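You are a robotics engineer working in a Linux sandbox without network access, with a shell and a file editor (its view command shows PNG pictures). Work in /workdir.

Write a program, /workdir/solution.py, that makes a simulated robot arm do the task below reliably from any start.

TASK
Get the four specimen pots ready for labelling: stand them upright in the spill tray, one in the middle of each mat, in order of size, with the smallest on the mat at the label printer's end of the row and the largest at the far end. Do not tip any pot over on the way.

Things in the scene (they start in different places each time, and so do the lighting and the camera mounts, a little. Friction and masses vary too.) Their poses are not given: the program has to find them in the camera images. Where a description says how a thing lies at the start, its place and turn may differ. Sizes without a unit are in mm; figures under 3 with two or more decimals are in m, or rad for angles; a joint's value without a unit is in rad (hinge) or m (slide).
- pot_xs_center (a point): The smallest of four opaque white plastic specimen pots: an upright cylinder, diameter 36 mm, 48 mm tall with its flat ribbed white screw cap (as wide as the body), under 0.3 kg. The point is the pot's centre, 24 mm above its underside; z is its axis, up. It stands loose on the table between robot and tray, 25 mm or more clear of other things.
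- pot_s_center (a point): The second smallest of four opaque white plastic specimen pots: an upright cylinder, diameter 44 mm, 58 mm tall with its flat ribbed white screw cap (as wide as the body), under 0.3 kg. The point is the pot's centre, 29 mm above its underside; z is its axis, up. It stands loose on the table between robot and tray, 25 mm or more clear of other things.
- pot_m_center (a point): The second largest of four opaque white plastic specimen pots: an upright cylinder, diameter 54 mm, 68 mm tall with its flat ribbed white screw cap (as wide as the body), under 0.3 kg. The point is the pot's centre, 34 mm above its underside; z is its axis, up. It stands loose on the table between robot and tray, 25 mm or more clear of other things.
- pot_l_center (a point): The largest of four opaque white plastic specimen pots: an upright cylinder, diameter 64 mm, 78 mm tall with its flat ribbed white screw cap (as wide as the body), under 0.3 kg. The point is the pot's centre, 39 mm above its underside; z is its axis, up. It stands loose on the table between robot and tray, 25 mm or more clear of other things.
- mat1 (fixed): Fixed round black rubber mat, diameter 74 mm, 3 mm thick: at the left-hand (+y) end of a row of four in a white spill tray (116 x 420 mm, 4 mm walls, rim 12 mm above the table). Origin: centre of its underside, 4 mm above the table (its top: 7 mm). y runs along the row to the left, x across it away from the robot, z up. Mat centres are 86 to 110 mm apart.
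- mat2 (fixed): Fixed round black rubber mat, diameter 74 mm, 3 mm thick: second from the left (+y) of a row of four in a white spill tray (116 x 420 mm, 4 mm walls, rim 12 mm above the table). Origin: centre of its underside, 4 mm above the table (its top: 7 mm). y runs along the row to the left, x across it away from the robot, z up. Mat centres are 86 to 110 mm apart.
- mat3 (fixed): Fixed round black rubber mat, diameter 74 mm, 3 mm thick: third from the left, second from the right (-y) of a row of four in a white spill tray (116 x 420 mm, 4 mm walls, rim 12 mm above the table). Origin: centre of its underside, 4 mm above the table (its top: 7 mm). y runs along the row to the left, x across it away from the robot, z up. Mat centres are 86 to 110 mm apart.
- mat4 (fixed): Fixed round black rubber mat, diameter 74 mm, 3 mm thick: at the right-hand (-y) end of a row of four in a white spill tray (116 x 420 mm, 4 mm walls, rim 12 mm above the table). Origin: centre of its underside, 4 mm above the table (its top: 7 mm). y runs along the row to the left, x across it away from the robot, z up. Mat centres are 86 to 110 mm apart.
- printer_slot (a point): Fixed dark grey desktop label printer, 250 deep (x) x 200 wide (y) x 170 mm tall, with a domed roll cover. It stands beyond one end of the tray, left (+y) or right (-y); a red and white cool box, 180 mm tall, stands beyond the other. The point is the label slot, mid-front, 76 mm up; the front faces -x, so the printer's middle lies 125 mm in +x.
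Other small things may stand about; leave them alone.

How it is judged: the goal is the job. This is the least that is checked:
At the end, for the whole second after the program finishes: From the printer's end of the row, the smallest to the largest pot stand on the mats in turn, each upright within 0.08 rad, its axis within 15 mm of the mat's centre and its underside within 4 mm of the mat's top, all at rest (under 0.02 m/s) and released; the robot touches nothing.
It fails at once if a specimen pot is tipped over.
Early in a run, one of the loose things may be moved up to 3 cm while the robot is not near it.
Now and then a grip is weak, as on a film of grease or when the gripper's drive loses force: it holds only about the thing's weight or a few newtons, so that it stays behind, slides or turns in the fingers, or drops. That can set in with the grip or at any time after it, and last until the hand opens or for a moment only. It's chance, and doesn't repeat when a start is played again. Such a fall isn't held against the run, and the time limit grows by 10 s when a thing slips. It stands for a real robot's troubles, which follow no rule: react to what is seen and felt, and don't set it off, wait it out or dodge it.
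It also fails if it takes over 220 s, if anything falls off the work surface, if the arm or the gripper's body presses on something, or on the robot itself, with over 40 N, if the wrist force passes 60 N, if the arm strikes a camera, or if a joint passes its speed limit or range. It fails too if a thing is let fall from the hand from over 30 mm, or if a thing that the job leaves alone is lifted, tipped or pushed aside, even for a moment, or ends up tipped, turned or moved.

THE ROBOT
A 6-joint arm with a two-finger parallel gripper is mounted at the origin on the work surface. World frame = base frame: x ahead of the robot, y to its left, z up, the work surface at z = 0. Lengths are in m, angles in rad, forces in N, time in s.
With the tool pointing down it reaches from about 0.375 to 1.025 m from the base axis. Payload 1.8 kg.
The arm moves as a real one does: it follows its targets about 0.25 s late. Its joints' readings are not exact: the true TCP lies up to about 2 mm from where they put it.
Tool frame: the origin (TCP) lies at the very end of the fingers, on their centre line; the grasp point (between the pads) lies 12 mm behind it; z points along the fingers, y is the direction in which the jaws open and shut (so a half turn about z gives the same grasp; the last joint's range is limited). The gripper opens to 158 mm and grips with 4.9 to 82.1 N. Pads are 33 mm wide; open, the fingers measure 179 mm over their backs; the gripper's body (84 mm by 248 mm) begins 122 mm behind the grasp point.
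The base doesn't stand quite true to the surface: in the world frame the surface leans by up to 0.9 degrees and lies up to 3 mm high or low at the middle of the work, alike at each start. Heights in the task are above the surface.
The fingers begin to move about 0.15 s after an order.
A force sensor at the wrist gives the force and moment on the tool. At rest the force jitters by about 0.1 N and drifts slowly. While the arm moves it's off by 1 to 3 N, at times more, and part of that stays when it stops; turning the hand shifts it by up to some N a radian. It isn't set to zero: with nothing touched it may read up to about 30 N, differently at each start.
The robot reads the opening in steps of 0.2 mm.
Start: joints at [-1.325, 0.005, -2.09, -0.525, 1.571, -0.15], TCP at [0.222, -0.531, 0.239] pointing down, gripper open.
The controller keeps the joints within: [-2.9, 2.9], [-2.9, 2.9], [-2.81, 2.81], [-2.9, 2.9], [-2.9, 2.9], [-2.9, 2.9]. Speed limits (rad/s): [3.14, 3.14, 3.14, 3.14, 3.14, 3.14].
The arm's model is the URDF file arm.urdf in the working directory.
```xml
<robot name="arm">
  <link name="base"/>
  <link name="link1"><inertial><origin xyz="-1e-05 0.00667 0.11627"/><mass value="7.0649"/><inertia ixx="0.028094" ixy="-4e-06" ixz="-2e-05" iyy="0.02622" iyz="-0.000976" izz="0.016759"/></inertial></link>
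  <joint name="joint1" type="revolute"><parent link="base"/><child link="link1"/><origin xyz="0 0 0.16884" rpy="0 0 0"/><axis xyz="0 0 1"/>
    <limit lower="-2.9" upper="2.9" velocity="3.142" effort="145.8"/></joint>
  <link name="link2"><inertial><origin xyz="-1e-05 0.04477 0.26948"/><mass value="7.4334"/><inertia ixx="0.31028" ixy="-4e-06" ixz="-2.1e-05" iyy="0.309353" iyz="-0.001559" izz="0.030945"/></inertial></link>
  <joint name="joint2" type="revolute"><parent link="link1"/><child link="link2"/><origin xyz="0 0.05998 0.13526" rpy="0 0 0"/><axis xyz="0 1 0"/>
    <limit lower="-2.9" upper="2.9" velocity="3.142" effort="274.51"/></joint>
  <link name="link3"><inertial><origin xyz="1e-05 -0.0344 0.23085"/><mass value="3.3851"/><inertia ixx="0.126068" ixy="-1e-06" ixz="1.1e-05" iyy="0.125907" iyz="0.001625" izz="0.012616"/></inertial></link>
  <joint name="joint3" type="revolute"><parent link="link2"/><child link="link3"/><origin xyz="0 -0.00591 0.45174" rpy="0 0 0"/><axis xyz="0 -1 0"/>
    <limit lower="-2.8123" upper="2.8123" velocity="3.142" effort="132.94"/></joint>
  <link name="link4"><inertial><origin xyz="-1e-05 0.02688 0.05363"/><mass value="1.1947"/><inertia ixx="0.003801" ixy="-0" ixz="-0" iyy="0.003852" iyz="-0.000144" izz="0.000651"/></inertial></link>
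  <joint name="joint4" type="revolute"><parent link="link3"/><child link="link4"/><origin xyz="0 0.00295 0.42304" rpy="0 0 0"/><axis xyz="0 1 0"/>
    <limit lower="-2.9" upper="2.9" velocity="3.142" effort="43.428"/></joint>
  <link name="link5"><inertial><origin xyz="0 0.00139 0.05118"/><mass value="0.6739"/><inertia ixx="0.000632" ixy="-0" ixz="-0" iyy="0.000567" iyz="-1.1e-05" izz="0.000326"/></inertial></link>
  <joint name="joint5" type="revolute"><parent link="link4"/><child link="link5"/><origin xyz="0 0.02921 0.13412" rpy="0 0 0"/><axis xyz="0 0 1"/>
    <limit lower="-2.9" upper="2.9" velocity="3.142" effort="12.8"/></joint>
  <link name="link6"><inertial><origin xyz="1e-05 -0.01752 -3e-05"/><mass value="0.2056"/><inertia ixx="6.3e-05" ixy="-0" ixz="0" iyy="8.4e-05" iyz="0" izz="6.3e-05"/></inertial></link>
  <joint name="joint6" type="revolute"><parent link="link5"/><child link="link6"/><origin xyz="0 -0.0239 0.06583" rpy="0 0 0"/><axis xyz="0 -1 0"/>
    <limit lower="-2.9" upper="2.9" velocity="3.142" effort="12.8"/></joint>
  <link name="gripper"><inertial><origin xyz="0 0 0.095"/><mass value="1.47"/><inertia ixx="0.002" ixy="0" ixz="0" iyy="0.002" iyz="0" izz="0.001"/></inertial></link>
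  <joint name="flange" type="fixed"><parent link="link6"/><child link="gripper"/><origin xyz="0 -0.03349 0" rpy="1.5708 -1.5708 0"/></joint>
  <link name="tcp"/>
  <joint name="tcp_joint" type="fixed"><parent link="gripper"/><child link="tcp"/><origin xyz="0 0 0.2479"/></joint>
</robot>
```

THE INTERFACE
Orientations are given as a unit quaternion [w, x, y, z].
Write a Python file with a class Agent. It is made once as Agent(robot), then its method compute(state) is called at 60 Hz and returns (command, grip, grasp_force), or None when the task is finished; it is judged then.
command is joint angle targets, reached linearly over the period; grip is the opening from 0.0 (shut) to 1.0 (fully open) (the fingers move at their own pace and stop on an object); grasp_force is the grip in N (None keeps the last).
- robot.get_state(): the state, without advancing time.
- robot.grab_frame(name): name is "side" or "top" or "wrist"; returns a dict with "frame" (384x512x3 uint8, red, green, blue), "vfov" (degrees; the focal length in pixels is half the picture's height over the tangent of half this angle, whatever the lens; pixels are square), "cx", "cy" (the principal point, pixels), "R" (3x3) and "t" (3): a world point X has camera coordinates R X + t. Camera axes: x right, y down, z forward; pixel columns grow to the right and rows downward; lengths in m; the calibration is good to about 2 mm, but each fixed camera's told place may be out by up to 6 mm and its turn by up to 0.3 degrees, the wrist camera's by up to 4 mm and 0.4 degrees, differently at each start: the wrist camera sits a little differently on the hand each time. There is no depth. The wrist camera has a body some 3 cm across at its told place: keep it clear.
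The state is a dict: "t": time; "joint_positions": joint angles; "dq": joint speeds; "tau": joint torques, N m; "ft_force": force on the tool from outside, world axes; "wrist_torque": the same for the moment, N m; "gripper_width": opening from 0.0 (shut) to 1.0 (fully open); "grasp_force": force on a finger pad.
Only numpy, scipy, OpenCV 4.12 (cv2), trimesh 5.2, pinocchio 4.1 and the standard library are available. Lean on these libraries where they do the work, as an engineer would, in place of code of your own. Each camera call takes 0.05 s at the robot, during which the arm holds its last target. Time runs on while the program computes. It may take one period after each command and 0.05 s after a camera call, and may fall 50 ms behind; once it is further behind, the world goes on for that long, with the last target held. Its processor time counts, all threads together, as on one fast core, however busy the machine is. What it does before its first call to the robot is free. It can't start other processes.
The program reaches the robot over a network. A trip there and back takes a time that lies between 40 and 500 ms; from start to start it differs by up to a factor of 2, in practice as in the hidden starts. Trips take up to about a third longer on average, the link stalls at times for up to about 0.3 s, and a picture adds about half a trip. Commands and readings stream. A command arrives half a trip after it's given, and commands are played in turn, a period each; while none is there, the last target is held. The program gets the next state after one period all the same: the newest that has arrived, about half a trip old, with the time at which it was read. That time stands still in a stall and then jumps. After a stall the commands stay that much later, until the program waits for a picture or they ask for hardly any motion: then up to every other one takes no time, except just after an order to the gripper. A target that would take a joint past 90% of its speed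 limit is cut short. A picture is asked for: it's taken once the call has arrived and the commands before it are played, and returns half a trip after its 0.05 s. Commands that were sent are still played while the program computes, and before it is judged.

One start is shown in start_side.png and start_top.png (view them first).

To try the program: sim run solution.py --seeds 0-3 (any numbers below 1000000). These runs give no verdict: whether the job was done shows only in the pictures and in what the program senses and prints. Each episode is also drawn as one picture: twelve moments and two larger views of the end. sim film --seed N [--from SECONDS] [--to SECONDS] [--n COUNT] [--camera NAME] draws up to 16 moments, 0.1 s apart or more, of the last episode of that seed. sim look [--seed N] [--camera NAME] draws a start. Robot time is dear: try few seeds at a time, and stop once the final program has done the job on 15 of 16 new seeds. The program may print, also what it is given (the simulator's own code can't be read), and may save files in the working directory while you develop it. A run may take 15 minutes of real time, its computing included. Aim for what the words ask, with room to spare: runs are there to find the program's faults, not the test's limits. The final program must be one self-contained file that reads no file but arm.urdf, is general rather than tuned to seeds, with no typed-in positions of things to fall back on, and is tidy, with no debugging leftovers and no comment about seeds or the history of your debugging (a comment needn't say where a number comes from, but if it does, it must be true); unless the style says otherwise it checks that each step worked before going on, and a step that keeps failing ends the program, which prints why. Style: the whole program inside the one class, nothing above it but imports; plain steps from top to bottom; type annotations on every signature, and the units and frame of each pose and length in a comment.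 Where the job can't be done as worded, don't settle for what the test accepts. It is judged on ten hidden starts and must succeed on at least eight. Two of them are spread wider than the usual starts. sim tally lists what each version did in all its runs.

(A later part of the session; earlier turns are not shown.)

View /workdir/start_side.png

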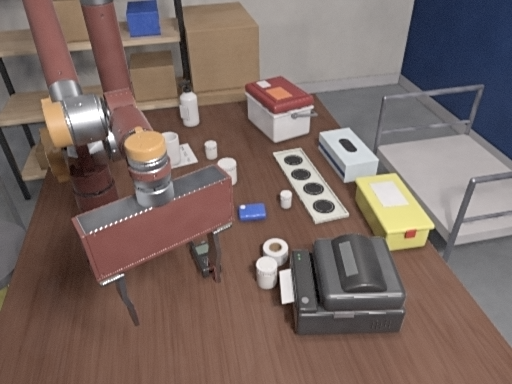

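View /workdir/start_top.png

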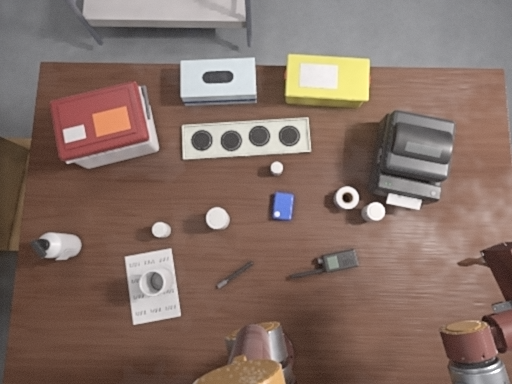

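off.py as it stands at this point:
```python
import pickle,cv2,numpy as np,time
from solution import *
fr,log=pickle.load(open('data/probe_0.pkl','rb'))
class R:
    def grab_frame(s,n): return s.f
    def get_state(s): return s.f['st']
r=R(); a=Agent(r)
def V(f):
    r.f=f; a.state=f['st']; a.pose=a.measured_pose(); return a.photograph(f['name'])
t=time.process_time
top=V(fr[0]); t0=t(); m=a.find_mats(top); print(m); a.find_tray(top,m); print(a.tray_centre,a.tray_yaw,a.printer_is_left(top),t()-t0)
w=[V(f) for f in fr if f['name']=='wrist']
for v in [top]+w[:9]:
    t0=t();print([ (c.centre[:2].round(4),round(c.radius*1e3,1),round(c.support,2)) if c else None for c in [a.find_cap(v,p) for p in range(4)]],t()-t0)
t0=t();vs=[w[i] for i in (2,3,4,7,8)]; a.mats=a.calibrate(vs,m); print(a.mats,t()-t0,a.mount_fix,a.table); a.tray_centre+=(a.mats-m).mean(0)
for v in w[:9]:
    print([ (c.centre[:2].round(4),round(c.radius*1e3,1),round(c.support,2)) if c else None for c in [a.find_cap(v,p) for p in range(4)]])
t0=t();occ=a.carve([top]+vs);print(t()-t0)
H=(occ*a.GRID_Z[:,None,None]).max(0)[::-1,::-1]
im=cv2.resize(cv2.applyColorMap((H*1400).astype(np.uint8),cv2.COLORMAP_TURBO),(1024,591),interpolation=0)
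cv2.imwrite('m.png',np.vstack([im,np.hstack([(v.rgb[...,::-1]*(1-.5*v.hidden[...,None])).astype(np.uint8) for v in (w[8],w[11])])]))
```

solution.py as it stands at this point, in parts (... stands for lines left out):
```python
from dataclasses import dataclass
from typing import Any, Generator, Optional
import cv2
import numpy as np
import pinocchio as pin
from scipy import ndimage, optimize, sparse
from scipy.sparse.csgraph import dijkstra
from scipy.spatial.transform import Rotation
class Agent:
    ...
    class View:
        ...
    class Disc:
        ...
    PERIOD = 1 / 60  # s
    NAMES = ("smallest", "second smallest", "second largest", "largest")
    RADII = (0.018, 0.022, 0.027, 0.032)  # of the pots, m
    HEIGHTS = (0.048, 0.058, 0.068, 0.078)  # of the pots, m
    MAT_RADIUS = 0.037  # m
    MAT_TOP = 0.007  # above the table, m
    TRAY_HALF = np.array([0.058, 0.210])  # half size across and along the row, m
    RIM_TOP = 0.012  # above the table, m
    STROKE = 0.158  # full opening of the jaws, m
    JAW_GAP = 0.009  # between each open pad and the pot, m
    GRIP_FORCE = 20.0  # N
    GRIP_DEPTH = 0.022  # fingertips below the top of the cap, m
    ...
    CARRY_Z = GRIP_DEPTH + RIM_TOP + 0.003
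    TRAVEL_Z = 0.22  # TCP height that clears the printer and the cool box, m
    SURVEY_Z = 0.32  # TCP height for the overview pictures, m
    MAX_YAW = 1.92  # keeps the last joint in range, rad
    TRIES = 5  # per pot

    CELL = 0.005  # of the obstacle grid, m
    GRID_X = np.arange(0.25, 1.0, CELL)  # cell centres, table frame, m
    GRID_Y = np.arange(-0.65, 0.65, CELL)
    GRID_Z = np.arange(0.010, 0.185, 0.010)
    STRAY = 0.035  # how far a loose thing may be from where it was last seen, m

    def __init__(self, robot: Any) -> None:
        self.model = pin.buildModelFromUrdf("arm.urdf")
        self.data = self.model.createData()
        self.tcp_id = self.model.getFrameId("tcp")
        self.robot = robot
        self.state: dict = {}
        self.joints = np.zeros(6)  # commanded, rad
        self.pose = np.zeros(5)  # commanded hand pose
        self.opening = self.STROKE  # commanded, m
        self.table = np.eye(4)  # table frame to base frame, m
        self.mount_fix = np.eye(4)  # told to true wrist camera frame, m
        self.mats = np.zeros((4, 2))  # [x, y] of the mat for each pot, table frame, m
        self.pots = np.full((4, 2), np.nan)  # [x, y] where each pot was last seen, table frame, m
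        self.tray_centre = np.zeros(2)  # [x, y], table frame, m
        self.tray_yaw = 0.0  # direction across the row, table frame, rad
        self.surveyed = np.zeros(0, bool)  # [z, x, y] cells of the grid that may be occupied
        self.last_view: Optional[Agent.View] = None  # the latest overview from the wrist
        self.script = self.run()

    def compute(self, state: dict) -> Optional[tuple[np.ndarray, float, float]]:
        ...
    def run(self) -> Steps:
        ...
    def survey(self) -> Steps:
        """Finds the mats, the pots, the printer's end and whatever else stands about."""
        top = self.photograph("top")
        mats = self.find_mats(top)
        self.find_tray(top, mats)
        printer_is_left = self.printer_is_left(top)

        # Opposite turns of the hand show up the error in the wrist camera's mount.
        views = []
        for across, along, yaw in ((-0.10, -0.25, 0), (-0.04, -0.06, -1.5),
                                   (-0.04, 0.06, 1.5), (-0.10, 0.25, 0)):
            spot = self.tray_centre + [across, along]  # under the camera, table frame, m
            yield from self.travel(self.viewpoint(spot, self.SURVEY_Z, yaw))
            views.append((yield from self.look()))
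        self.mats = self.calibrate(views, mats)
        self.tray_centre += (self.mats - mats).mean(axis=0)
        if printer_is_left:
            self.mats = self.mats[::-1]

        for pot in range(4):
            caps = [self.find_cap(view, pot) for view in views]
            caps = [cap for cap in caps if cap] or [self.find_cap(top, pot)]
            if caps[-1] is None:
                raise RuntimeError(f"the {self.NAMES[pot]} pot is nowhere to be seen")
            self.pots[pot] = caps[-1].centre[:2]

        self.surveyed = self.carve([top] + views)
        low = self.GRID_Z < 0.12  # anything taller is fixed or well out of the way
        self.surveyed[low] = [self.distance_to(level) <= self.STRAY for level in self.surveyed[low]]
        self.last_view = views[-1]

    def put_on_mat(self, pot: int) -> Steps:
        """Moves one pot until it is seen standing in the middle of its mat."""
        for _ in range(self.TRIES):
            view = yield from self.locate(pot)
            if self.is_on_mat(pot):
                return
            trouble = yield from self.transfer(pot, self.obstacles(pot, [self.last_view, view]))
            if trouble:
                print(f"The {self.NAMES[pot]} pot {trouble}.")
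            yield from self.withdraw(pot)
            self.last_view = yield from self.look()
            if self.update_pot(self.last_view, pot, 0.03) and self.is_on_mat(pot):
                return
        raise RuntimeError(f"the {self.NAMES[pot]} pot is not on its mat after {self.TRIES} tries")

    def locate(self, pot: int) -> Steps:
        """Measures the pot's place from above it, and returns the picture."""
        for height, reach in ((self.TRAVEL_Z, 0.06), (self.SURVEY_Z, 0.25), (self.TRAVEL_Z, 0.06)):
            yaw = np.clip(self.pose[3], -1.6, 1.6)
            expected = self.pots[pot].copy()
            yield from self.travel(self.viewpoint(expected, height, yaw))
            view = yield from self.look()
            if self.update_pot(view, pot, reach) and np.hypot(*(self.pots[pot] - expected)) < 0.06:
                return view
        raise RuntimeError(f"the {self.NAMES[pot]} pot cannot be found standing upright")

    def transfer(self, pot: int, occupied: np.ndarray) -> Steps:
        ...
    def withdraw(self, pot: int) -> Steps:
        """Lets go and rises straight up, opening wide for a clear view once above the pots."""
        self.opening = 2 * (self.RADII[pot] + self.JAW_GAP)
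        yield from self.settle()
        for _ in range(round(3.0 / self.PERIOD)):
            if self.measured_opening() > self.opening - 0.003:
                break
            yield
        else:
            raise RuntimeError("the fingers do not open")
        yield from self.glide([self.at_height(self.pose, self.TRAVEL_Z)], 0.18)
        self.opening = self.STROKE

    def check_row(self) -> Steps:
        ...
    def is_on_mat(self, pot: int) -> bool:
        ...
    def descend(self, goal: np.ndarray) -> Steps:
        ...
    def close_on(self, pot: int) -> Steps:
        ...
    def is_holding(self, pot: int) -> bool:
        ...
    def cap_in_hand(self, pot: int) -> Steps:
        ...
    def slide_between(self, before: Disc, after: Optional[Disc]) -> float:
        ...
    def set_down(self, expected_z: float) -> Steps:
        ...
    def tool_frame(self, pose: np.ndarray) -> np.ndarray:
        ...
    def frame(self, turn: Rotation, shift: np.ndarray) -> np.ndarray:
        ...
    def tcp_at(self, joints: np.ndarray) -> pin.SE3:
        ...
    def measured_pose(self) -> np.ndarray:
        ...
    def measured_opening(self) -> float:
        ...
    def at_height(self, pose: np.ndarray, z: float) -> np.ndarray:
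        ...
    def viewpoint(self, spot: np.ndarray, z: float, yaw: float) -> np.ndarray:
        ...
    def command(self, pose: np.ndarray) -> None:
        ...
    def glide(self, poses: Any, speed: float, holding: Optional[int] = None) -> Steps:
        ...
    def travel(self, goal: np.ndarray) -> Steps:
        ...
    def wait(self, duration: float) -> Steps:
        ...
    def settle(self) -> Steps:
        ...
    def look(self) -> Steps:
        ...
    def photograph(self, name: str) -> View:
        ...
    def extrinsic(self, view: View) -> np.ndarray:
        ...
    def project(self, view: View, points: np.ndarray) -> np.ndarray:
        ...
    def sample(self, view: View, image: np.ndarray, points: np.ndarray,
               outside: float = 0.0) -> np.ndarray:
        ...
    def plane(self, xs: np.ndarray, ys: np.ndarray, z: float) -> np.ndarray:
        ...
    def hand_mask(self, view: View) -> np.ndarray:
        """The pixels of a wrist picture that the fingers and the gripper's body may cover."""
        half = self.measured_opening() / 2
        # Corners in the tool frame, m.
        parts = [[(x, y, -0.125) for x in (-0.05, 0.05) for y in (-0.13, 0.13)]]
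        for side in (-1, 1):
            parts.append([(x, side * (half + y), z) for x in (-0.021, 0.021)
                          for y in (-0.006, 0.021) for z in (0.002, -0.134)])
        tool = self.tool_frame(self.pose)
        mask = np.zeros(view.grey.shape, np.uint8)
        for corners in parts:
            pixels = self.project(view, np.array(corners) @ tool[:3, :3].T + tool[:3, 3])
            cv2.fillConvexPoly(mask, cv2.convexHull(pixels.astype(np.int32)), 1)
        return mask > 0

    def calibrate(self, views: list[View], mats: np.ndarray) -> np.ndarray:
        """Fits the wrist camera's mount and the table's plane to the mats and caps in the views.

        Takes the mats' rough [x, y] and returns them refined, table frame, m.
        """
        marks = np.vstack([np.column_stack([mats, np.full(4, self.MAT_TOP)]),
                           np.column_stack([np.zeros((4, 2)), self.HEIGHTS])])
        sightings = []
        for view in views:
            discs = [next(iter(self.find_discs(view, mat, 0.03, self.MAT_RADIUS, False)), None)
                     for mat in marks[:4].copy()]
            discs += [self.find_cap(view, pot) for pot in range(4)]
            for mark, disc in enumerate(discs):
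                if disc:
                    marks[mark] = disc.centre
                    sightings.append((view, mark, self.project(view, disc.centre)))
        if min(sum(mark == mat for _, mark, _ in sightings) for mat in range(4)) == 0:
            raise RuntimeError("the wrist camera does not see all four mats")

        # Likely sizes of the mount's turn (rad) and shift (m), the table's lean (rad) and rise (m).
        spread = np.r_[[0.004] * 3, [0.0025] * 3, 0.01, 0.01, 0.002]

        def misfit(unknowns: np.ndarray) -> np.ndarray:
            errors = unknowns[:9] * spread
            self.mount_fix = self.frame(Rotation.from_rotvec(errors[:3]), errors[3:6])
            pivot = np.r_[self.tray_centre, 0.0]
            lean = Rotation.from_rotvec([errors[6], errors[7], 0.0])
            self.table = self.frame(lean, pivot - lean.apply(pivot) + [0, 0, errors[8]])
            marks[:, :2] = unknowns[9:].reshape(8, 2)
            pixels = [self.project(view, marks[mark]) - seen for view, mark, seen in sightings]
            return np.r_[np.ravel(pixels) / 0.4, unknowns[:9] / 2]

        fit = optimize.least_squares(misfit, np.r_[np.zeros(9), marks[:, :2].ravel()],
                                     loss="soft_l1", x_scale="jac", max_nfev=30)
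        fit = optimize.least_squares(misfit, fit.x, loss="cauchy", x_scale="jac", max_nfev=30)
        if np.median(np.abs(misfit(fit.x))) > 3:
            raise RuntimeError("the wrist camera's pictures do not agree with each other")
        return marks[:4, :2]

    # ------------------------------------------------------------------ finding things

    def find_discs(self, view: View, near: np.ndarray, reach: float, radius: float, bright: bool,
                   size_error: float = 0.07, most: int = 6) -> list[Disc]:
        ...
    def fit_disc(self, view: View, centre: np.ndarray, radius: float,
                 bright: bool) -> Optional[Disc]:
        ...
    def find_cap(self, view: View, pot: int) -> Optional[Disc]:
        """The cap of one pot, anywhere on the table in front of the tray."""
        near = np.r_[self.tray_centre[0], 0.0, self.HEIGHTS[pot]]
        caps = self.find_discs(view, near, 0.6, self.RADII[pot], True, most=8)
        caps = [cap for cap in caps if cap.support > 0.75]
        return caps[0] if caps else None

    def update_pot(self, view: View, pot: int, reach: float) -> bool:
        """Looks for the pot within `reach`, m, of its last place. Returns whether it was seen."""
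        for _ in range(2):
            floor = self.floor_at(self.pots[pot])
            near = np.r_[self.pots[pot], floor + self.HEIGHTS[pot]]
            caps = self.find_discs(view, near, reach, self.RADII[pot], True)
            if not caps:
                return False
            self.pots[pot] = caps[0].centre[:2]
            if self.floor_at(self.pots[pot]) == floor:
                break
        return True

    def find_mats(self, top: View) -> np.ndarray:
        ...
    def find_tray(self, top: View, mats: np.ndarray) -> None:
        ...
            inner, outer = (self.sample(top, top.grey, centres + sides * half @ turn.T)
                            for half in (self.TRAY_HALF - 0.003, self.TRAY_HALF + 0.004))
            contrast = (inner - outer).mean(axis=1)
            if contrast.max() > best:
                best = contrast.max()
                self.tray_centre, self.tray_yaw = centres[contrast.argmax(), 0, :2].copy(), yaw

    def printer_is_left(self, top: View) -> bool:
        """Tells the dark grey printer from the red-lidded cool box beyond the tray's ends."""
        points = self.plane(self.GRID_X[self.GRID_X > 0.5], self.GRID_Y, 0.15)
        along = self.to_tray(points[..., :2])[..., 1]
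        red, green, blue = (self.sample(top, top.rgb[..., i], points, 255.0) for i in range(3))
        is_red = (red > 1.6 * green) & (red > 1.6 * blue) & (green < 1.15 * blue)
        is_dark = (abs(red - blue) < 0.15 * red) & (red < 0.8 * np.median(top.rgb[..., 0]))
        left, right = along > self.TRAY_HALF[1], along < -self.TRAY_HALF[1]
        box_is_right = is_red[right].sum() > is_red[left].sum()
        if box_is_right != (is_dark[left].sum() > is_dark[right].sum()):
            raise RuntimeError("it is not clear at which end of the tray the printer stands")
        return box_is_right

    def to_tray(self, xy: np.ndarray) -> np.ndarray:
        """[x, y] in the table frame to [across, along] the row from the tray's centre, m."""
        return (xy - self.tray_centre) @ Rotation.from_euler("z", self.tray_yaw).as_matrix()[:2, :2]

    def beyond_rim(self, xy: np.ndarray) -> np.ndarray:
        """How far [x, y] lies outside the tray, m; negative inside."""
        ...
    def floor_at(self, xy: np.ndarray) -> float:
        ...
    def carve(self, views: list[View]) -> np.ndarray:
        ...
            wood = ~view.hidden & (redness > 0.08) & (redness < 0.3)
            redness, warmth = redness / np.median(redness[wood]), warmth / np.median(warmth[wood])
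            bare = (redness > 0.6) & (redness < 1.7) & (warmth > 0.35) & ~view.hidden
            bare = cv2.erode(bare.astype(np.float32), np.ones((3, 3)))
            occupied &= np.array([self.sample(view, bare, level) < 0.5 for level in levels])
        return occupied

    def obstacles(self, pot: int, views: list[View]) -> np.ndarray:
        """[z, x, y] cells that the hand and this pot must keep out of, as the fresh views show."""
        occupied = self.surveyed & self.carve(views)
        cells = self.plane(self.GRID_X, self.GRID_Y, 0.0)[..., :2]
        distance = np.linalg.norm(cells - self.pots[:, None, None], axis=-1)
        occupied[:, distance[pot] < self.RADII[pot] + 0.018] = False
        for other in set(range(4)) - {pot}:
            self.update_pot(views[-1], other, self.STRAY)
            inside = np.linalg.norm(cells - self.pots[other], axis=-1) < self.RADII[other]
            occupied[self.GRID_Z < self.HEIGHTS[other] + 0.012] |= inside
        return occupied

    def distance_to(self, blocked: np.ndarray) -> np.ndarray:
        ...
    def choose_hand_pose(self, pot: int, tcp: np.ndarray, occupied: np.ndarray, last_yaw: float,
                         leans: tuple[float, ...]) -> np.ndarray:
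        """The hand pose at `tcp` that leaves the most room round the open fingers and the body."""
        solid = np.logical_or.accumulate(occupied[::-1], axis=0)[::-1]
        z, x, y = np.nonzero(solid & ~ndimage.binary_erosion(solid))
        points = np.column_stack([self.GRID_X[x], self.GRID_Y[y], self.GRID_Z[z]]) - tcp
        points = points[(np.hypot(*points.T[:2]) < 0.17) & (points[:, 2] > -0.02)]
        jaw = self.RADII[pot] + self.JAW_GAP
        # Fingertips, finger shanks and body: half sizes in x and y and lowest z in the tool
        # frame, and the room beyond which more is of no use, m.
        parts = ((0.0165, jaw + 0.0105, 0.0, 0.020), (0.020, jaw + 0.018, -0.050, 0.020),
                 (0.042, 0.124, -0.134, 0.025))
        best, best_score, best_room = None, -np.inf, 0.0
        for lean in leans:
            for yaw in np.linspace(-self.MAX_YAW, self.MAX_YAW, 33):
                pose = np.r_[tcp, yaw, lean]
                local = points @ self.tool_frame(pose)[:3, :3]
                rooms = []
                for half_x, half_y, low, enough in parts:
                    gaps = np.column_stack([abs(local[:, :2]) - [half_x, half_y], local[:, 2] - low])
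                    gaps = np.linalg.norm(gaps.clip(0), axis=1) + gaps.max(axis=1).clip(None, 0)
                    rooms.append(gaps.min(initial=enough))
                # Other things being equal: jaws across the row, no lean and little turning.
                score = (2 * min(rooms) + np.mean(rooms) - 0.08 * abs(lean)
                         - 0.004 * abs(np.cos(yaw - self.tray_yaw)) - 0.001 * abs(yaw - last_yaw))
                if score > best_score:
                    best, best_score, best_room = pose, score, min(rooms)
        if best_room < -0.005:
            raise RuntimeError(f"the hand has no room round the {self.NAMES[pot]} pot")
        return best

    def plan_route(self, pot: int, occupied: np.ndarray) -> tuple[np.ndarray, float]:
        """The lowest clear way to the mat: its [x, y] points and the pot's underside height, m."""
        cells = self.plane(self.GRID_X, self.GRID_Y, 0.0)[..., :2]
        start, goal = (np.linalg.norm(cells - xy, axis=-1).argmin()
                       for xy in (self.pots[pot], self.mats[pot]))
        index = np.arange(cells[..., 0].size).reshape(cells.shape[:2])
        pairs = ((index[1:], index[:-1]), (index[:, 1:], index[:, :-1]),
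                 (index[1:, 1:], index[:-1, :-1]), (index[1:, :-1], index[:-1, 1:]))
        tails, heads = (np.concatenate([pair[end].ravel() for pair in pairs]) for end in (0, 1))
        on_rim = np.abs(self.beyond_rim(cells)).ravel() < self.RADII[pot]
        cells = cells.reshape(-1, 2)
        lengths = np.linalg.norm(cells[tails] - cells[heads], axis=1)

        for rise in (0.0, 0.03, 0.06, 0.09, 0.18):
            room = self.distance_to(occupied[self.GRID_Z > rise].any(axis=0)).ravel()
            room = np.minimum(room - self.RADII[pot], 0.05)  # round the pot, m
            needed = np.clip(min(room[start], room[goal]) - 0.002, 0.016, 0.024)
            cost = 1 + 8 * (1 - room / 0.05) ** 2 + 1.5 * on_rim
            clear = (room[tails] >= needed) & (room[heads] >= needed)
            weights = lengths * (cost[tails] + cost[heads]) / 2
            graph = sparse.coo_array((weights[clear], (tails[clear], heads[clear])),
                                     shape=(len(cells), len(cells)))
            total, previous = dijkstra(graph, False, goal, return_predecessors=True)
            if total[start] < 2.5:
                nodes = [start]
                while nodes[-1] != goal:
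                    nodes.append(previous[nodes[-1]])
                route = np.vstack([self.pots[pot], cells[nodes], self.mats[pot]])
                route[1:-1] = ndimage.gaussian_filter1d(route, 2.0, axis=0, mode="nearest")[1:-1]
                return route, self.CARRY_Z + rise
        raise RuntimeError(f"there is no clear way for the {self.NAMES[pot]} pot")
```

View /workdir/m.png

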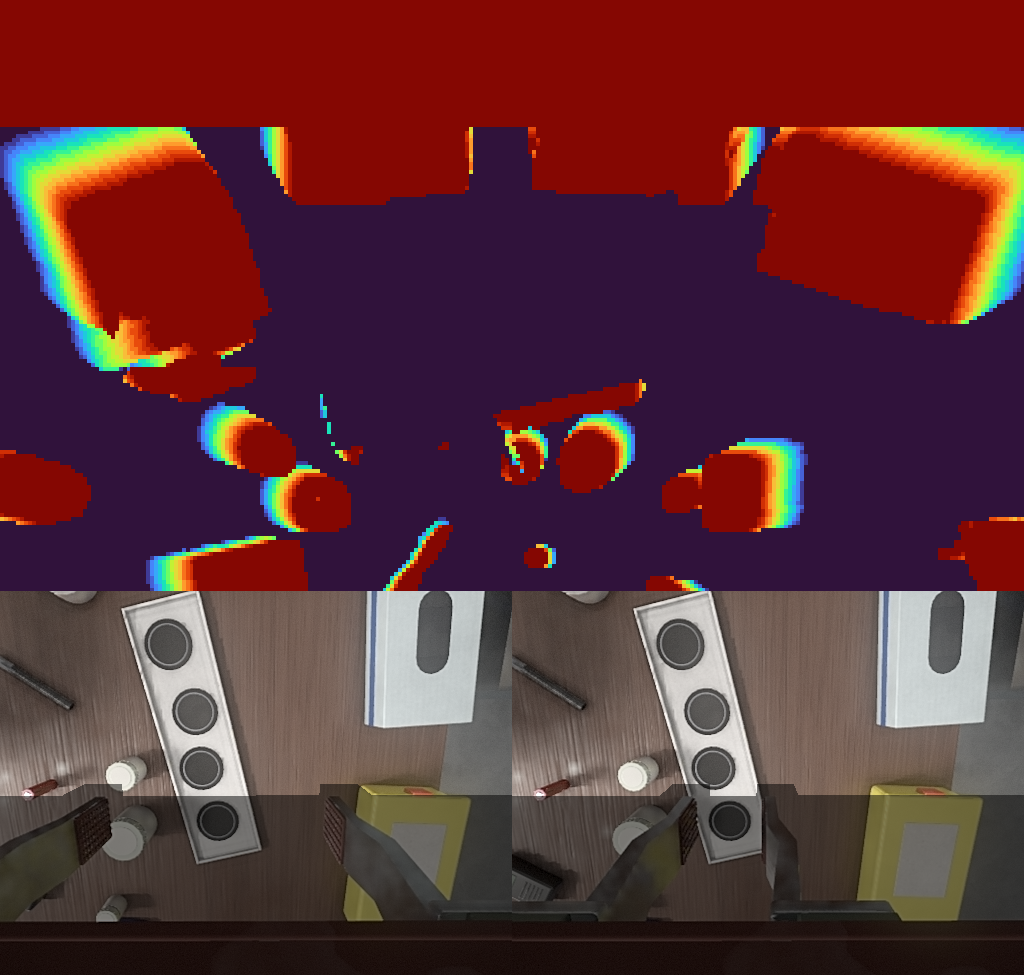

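```bash
cd /workdir; python3 - <<'E'
s=open('solution.py').read()
s=s.replace("[[(x, y, -0.125) for x in (-0.05, 0.05) for y in (-0.13, 0.13)]]","[[(x, y, -0.134) for x in (-0.05, 0.02) for y in (-0.13, 0.13)]]")
s=s.replace("np.arange(0.25, 1.0, CELL)","np.arange(0.2, 0.95, CELL)")
open('solution.py','w').write(s)
E
cat >> off.py <<'E'
for p in range(4): print(p,[(c.centre[:2].round(3),round(c.radius*1e3,1),round(c.support,2)) for c in a.find_discs(top,np.r_[.53,0,a.HEIGHTS[p]],.6,a.RADII[p],True,.3,8)])
out=[]
for i in (7,8,10,11,25,26):
    f=fr[i]; v=V(f); T=a.tool_frame(a.pose); im=cv2.resize(v.rgb[...,::-1],None,fx=2,fy=2)
    P=np.array([(x,y,-.134) for x,y in ((-.042,-.124),(-.042,.124),(.042,.124),(.042,-.124))])@T[:3,:3].T+T[:3,3]
    px=(a.project(v,P)*2).astype(np.int32); cv2.polylines(im,[px],True,(0,255,0)); c=np.clip(px.mean(0).astype(int)-200,0,[624,368]); out.append(im[c[1]:c[1]+400,c[0]:c[0]+400])
cv2.imwrite('m2.png',np.vstack([np.hstack(out[:3]),np.hstack(out[3:])]))
E
python3 off.py | sed 's/np.float64//g;s/array//g'
```

View /workdir/m.png

View /workdir/m2.png

```text
[[ 0.56104843 -0.10633916]
 [ 0.53718121 -0.01431979]
 [ 0.53086533  0.07672543]
 [ 0.49534563  0.175783  ]]
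[0.53311015 0.03296237] 0.22880930742337144 True 0.1076539030000001
[None, None, (([0.4419, 0.3442]), (28.5), (0.78)), None] 0.18630229100000006
[None, None, None, None] 0.10405636600000001
[(([ 0.383 , -0.2557]), (18.2), (0.94)), None, None, None] 0.14097038700000009
[(([ 0.3751, -0.2747]), (17.9), (1.0)), None, None, (([ 0.4275, -0.1169]), (32.0), (0.92))] 0.16571308400000007
[None, (([ 0.4276, -0.0216]), (21.9), (0.99)), None, None] 0.14504527
[None, None, (([0.4435, 0.3402]), (27.0), (0.96)), (([ 0.4294, -0.1148]), (31.8), (0.97))] 0.15384046000000007
[None, None, None, None] 0.13312140900000013
[None, None, None, None] 0.14013717800000025
[None, None, None, None] 0.12742585699999998
[None, (([ 0.4278, -0.028 ]), (21.8), (0.79)), None, None] 0.1463312130000003
[[ 0.56804992 -0.11551079]
 [ 0.54378607 -0.02291573]
 [ 0.53696991  0.06873769]
 [ 0.50128561  0.16841688]] 0.9444071909999998 [[ 0.99999225  0.00308524 -0.00244528 -0.00174192]
 [-0.00308101  0.99999375  0.00173222  0.0018257 ]
 [ 0.00245061 -0.00172467  0.99999551  0.00312067]
 [ 0.          0.          0.          1.        ]] [[ 9.99797959e-01 -4.26084676e-06  2.01007615e-02  1.07850409e-04]
 [-4.26084676e-06  9.99999910e-01  4.23905943e-04  2.27446256e-06]
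 [-2.01007615e-02 -4.23905943e-04  9.99797869e-01  9.45050391e-03]
 [ 0.00000000e+00  0.00000000e+00  0.00000000e+00  1.00000000e+00]]
[None, None, None, None]
[(([ 0.3859, -0.2588]), (18.2), (0.97)), None, None, None]
[(([ 0.3773, -0.2773]), (17.9), (1.0)), None, None, (([ 0.4292, -0.1193]), (31.8), (0.92))]
[None, (([ 0.4291, -0.0244]), (21.9), (0.99)), None, None]
[None, None, (([0.445 , 0.3378]), (27.0), (0.96)), (([ 0.4293, -0.1194]), (31.9), (0.97))]
[None, None, None, None]
[None, None, None, None]
[None, None, None, None]
[None, (([ 0.4291, -0.0244]), (21.7), (0.79)), None, None]
0.11341119699999958
0 [(([ 0.38 , -0.248]), (19.5), (0.85)), (([ 0.182, -0.196]), (19.1), (0.57)), (([0.296, 0.316]), (16.4), (0.57)), (([ 0.541, -0.154]), (20.4), (0.53))]
1 [(([ 0.422, -0.015]), (24.6), (0.88)), (([ 0.379, -0.245]), (19.2), (0.85)), (([ 0.182, -0.193]), (19.1), (0.6))]
2 [(([0.441, 0.344]), (28.5), (0.81)), (([ 0.42 , -0.015]), (24.4), (0.92)), (([ 0.425, -0.11 ]), (34.2), (0.76)), (([ 0.658, -0.332]), (25.9), (0.56)), (([0.516, 0.214]), (24.4), (0.51))]
3 [(([ 0.423, -0.109]), (34.0), (0.74))]
```

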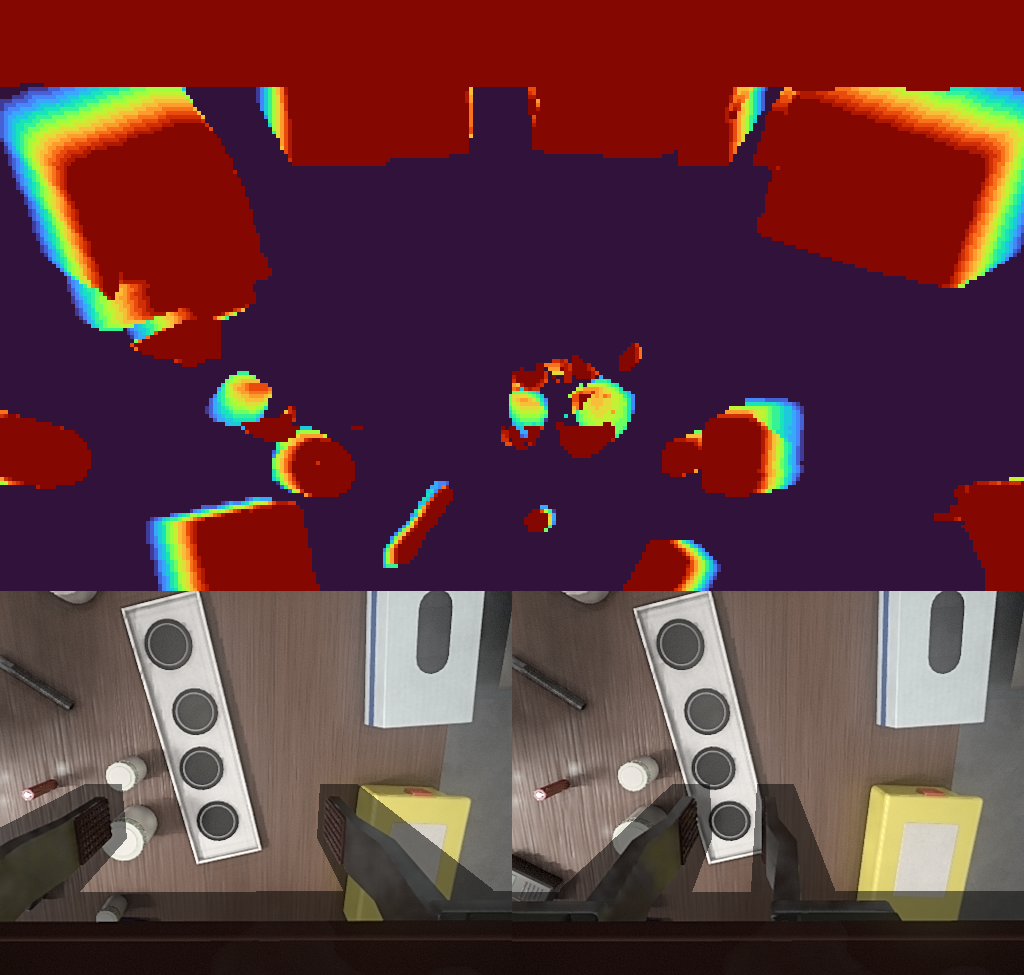

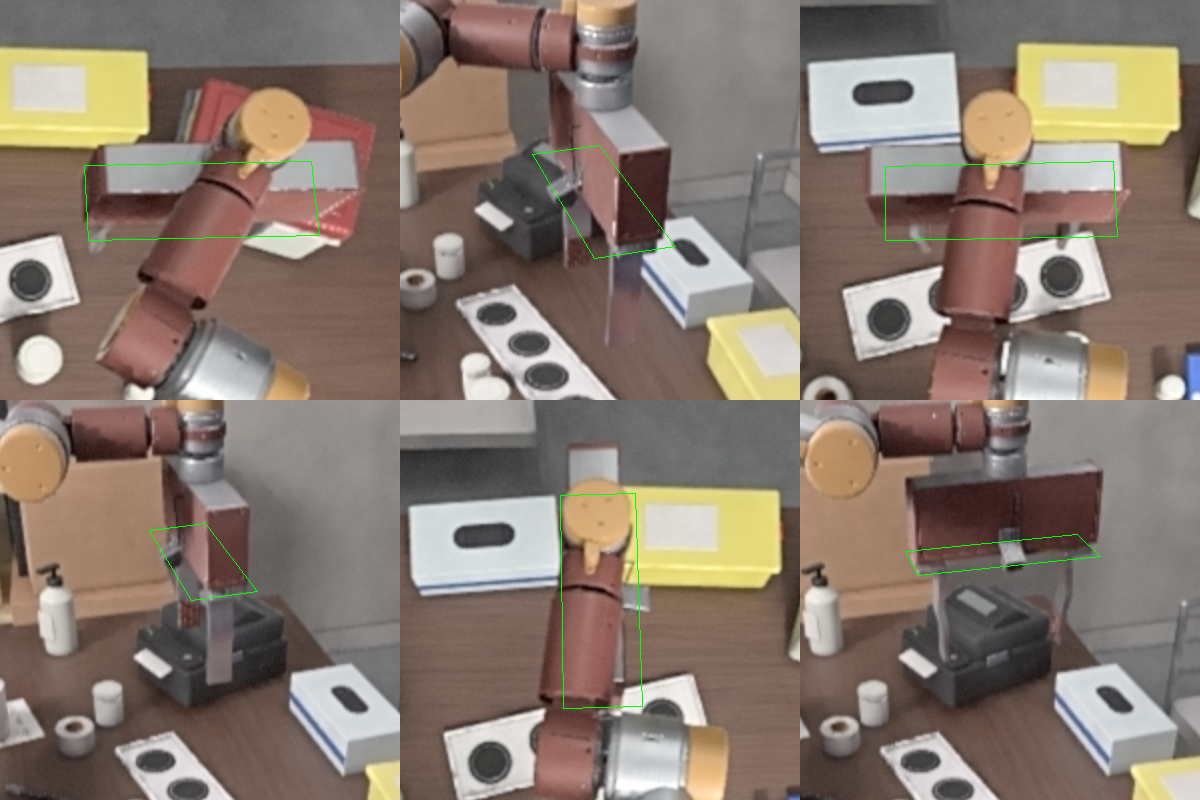

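```bash
cd /workdir; python3 - <<'E'
s=open('solution.py').read()
def rep(a,b):
    global s
    assert s.count(a)==1,a
    s=s.replace(a,b)
a=s.index('        top = self.photograph("top")'); b=s.index('    def put_on_mat')
s=s[:a]+'''        top = self.photograph("top")
        mats = self.find_mats(top)
        self.find_tray(top, mats)
        printer, cool_box = self.find_printer_and_box(top)

        # Opposite turns of the hand show up the error in the wrist camera's mount.
        self.opening = 0.0
        views = []
        for ahead, left, yaw in ((-0.10, -0.25, 0.0), (-0.04, -0.06, -1.5),
                                 (-0.04, 0.06, 1.5), (-0.10, 0.25, 0.0)):
            views.append((yield from self.overview(ahead, left, yaw)))
        self.mats = self.calibrate(views, mats)
        top_error = (self.mats - mats).mean(axis=0)  # of the top camera, [x, y], m
        top.told = top.told @ self.frame(Rotation.identity(), np.r_[-top_error, 0.0])
        self.tray_centre += top_error
        if printer[1] > cool_box[1]:
            self.mats = self.mats[::-1]

        for view in views:
            self.note_pots(view)
        for left in (0.4, 0.1, -0.1, -0.4):
            if np.isnan(self.pots).any():
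                views.append((yield from self.overview(-0.22, left, 0.0)))
                self.note_pots(views[-1])
        if np.isnan(self.pots).any():
            raise RuntimeError("not all four pots are to be seen")
        self.surveyed = self.map_surroundings([top] + views, printer, cool_box)
        self.last_view = views[-1]

    def overview(self, ahead: float, left: float, yaw: float) -> Steps:
        """A wrist picture from high over a spot `ahead` and `left` of the tray's centre, m."""
        yield from self.travel(self.viewpoint(self.tray_centre + [ahead, left], self.SURVEY_Z, yaw))
        return (yield from self.look())

'''+s[b:]
rep('''            yaw = np.clip(self.pose[3], -1.6, 1.6)
''','''            self.opening = self.STROKE
            yaw = np.clip(self.pose[3], -1.6, 1.6)
''')
rep('''    def update_pot(''','''    def note_pots(self, view: View) -> None:
        for pot in range(4):
            if cap := self.find_cap(view, pot):
                self.pots[pot] = cap.centre[:2]

    def update_pot(''')
a=s.index('    def printer_is_left'); b=s.index('    def to_tray')
s=s[:a]+'''    def find_printer_and_box(self, top: View) -> tuple[np.ndarray, np.ndarray]:
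        """[x, y] of the dark grey printer and of the red-lidded cool box, table frame, m."""
        points = self.plane(self.GRID_X, self.GRID_Y, 0.15)
        along = self.to_tray(points[..., :2])[..., 1]
        beyond = (np.abs(along) > self.TRAY_HALF[1]) & (points[..., 0] > 0.4)
        red, green, blue = (self.sample(top, top.rgb[..., i], points, 255.0) for i in range(3))
        is_dark = (abs(red - blue) < 0.15 * red) & (red < 0.85 * np.median(top.rgb[..., 0]))
        is_red = (red > 1.6 * green) & (red > 1.6 * blue)
        places = []
        for mask in (is_dark & beyond, is_red & beyond):
            filled = ndimage.uniform_filter(mask * 1.0, round(0.2 / self.CELL), mode="constant")
            if filled.max() < 0.15:
                raise RuntimeError("the printer or the cool box is not to be seen")
            places.append(points[filled > 0.9 * filled.max()].mean(axis=0)[:2])
        if np.prod(self.to_tray(np.array(places))[:, 1]) > 0:
            raise RuntimeError("it is not clear at which end of the tray the printer stands")
        return places[0], places[1]

'''+s[b:]
rep('''    def obstacles(''','''    def map_surroundings(self, views: list[View], printer: np.ndarray,
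                         cool_box: np.ndarray) -> np.ndarray:
        """[z, x, y] cells that may be occupied, even if a loose thing has strayed since."""
        occupied = self.carve(views)
        footprint = occupied[:3].any(axis=0)
        low = self.GRID_Z < self.CLUTTER_Z
        occupied[low] = self.distance_to(footprint) <= self.STRAY

        # Only the printer and the cool box are taller; both overhang their bases a little.
        cells = self.plane(self.GRID_X, self.GRID_Y, 0.0)[..., :2]
        distance = np.minimum(*(np.linalg.norm(cells - xy, axis=-1) for xy in (printer, cool_box)))
        cores = (self.distance_to(~footprint) > 0.05) & (distance < 0.15)
        occupied[~low] &= self.distance_to(cores) < 0.05 + 0.03
        return occupied

    def obstacles(''')
rep('''        occupied = self.surveyed & self.carve(views)
''','''        occupied = self.surveyed & self.carve(views)
        occupied[self.GRID_Z < self.CLUTTER_Z] &= self.distance_to(occupied[:3].any(axis=0)) < 0.011
''')
rep('''    STRAY =''','''    CLUTTER_Z = 0.125  # the small things about the table are taken to be lower than this, m
    STRAY =''')
rep("(0.0, 0.03, 0.06, 0.09, 0.18)","(0.0, 0.03, 0.06, 0.09, self.CLUTTER_Z, self.GRID_Z[-1])")
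rep('''        # Fingertips, finger shanks and body: half sizes in x and y and lowest z in the tool
        # frame, and the room beyond which more is of no use, m.
        parts = ((0.0165, jaw + 0.0105, 0.0, 0.020), (0.020, jaw + 0.018, -0.050, 0.020),
                 (0.042, 0.124, -0.134, 0.025))
''','''        # Fingertips, finger shanks and body (with the bracket on its back), in the tool frame:
        # middle in x, half sizes in x and y, and lower end in z, m.
        parts = ((0.0, 0.0165, jaw + 0.0105, 0.0), (0.0, 0.020, jaw + 0.018, -0.050),
                 (-0.012, 0.048, 0.124, -0.134))
''')
rep('''                for half_x, half_y, low, enough in parts:
                    gaps = np.column_stack([abs(local[:, :2]) - [half_x, half_y], local[:, 2] - low])
''','''                for middle, half_x, half_y, end in parts:
                    gaps = np.column_stack([abs(local[:, 0] - middle) - half_x,
                                            abs(local[:, 1]) - half_y, local[:, 2] - end])
''')
rep("gaps.min(initial=enough))","gaps.min(initial=0.02))")
rep("best_room < -0.005","best_room < -0.010")
rep("unknowns[:9] / 2]","unknowns[:9]]")
rep('''        fit = optimize.least_squares(misfit, np.r_[np.zeros(9), marks[:, :2].ravel()],
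                                     loss="soft_l1", x_scale="jac", max_nfev=30)
        fit = optimize.least_squares(misfit, fit.x, loss="cauchy", x_scale="jac", max_nfev=30)
        if np.median(np.abs(misfit(fit.x))) > 3:''','''        # The losses discount a pot that was moved between two pictures.
        unknowns = np.r_[np.zeros(9), marks[:, :2].ravel()]
        for loss in ("soft_l1", "cauchy"):
            unknowns = optimize.least_squares(misfit, unknowns, loss=loss, f_scale=1.5,
                                              x_scale="jac", max_nfev=30).x
        if np.median(np.abs(misfit(unknowns))) > 3:''')
rep('''        self.last_view: Optional''','''        self.camera_offset = np.zeros(3)  # wrist camera from the TCP when last used, table frame, m
        self.last_view: Optional''')
open('solution.py','w').write(s)
E
cat > go.sh <<'E'
cat solution.py devtail.py > dev.py; sim run dev.py --seeds $1 | sed 's/np.float64//g;s/np.float32//g;s/array//g'
E
cat > show.py <<'E'
import pickle,cv2,numpy as np,sys
from solution import *
r=pickle.load(open(sys.argv[1],'rb'))
ims=[]
for i,v in enumerate(r['views']):
    im=(v['rgb'][...,::-1]).astype(np.uint8).copy(); cv2.putText(im,'%d t%.0f'%(i,v['t']),(5,370),0,.8,(0,255,0),2); ims.append(cv2.resize(im,(320,240),interpolation=cv2.INTER_AREA))
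while len(ims)%6: ims.append(ims[0]*0)
cv2.imwrite('m.png',np.vstack([np.hstack(ims[i:i+6]) for i in range(0,len(ims),6)]))
out=[]
px=lambda p:np.round(np.c_[(Agent.GRID_Y[-1]-p[:,1])/.005*3+1,(Agent.GRID_X[-1]-p[:,0])/.005*3+1]).astype(np.int32)
for pot,H,route,poses in r['ev']:
    im=cv2.resize(cv2.applyColorMap((H[::-1,::-1]*1400).astype(np.uint8),cv2.COLORMAP_TURBO),None,fx=3,fy=3,interpolation=0)
    cv2.polylines(im,[px(route)],False,(255,255,255))
    for p in poses:
        c,s=np.cos(p[3]),np.sin(p[3]);R=np.array([[c,-s],[s,c]])
        for x0,x1,y in ((-.0165,.0165,Agent.RADII[pot]+.0195),(-.06+.134*p[4],.036+.134*p[4],.124)):
            cv2.polylines(im,[px(np.array([(x0,-y),(x0,y),(x1,y),(x1,-y)])@R.T+p[:2])],True,(255,255,255))
        cv2.circle(im,tuple(int(x) for x in px(p[None])[0]),int(Agent.RADII[pot]*600),(255,255,255))
    out.append(im)
if out:
    if len(out)%2: out.append(out[0]*0)
    cv2.imwrite('m2.png',np.vstack([np.hstack(out[i:i+2]) for i in range(0,len(out),2)]))
E
time sh go.sh 7
```

```text
seed 7: ran (118.91 s, 2.76 s of it while the program computed)
  peaks (forces smoothed over 0.04 s; joint_speed as a share of its limit): {'wrist_N': 35.82, 'joint_speed': 0.62}
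  printed:
    18.9 fix [-0.2  0.4  3.8] [-0.19 -0.01 -0.2 ] lean [-0.51 -0.08] z -1.2 pots [[0.518, 0.333], [0.394, -0.296], [0.409, -0.184], [0.473, -0.053]]
    21.2 == locate 3 moved [0.1 0.5]
    21.2  route 0.037 54 [([1.32, 0.  ]), ([1.32, 0.  ])]
    27.3  hand 8 (([-1.7, -1.6]), (31.86), (0.93)) w 63.6 f 20.0
    29.1  hand 9 (([-1.9, -1.2]), (31.78), (0.93)) w 63.6 f 20.0
    32.8  hand 10 (([-1.8, -2.1]), (31.82), (0.79)) w 63.6 f 20.0
    37.5  down dz -3.4 dF 21.1 None
    43.8 == locate 1 moved [-0.9  0.5]
    43.8  route 0.162 58 [([-0.36, -0.2 ]), ([-1.8, -0.2])]
    50.4  hand 13 (([0.6, 1.2]), (22.05), (0.71)) w 43.7 f 20.0
    52.3  hand 14 (([0.5, 1.4]), (22.08), (0.71)) w 43.7 f 20.0
    57.7  hand 15 None w 43.7 f 20.0
    62.2  down dz -4.1 dF -0.2 None
    67.4 == locate 2 moved [ 0.7 -0. ]
    67.4  route 0.037 58 [([-1.8,  0. ]), ([-1.8,  0. ])]
    72.6  hand 18 (([ 1.3, -0.6]), (27.04), (0.76)) w 53.6 f 20.0
    74.5  hand 19 (([ 0.8, -0.8]), (26.9), (0.82)) w 53.6 f 20.0
    78.4  hand 20 (([0.9, 0.5]), (26.94), (0.71)) w 53.6 f 20.0
    83.3  down dz -3.9 dF 31.1 None
    89.2 == locate 0 moved [ 0.1 -1.2]
    89.2  route 0.037 102 [([ 0.36, -0.2 ]), ([-1.8, -0.2])]
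    96.0  hand 23 (([-1.3,  1. ]), (17.98), (0.79)) w 35.6 f 20.0
    97.9  hand 24 (([-2.4,  0.4]), (17.86), (0.76)) w 35.6 f 20.0
    103.6  hand 25 (([ 0.9, -0.1]), (18.48), (0.6)) w 35.6 f 20.0
    108.5  down dz -3.8 dF 24.1 None
    111.7 errs [[0.2, 0.9], [0.2, 0.6], [-0.4, -1.0], [2.3, 1.3]]
    116.7 == locate 0 moved [0.1 0.1]
    116.7 errs [[0.3, 1.0], [0.6, 0.4], [0.0, -0.4], [2.5, 2.9]]
    Done: the four pots stand on their mats.
    data/run_0.6204_-0.0182_13633.pkl
seed 7 drawn, picture: /workdir/pics/film_2_7.png
1 run

real	1m25.954s
user	0m0.034s
sys	0m0.004s
```

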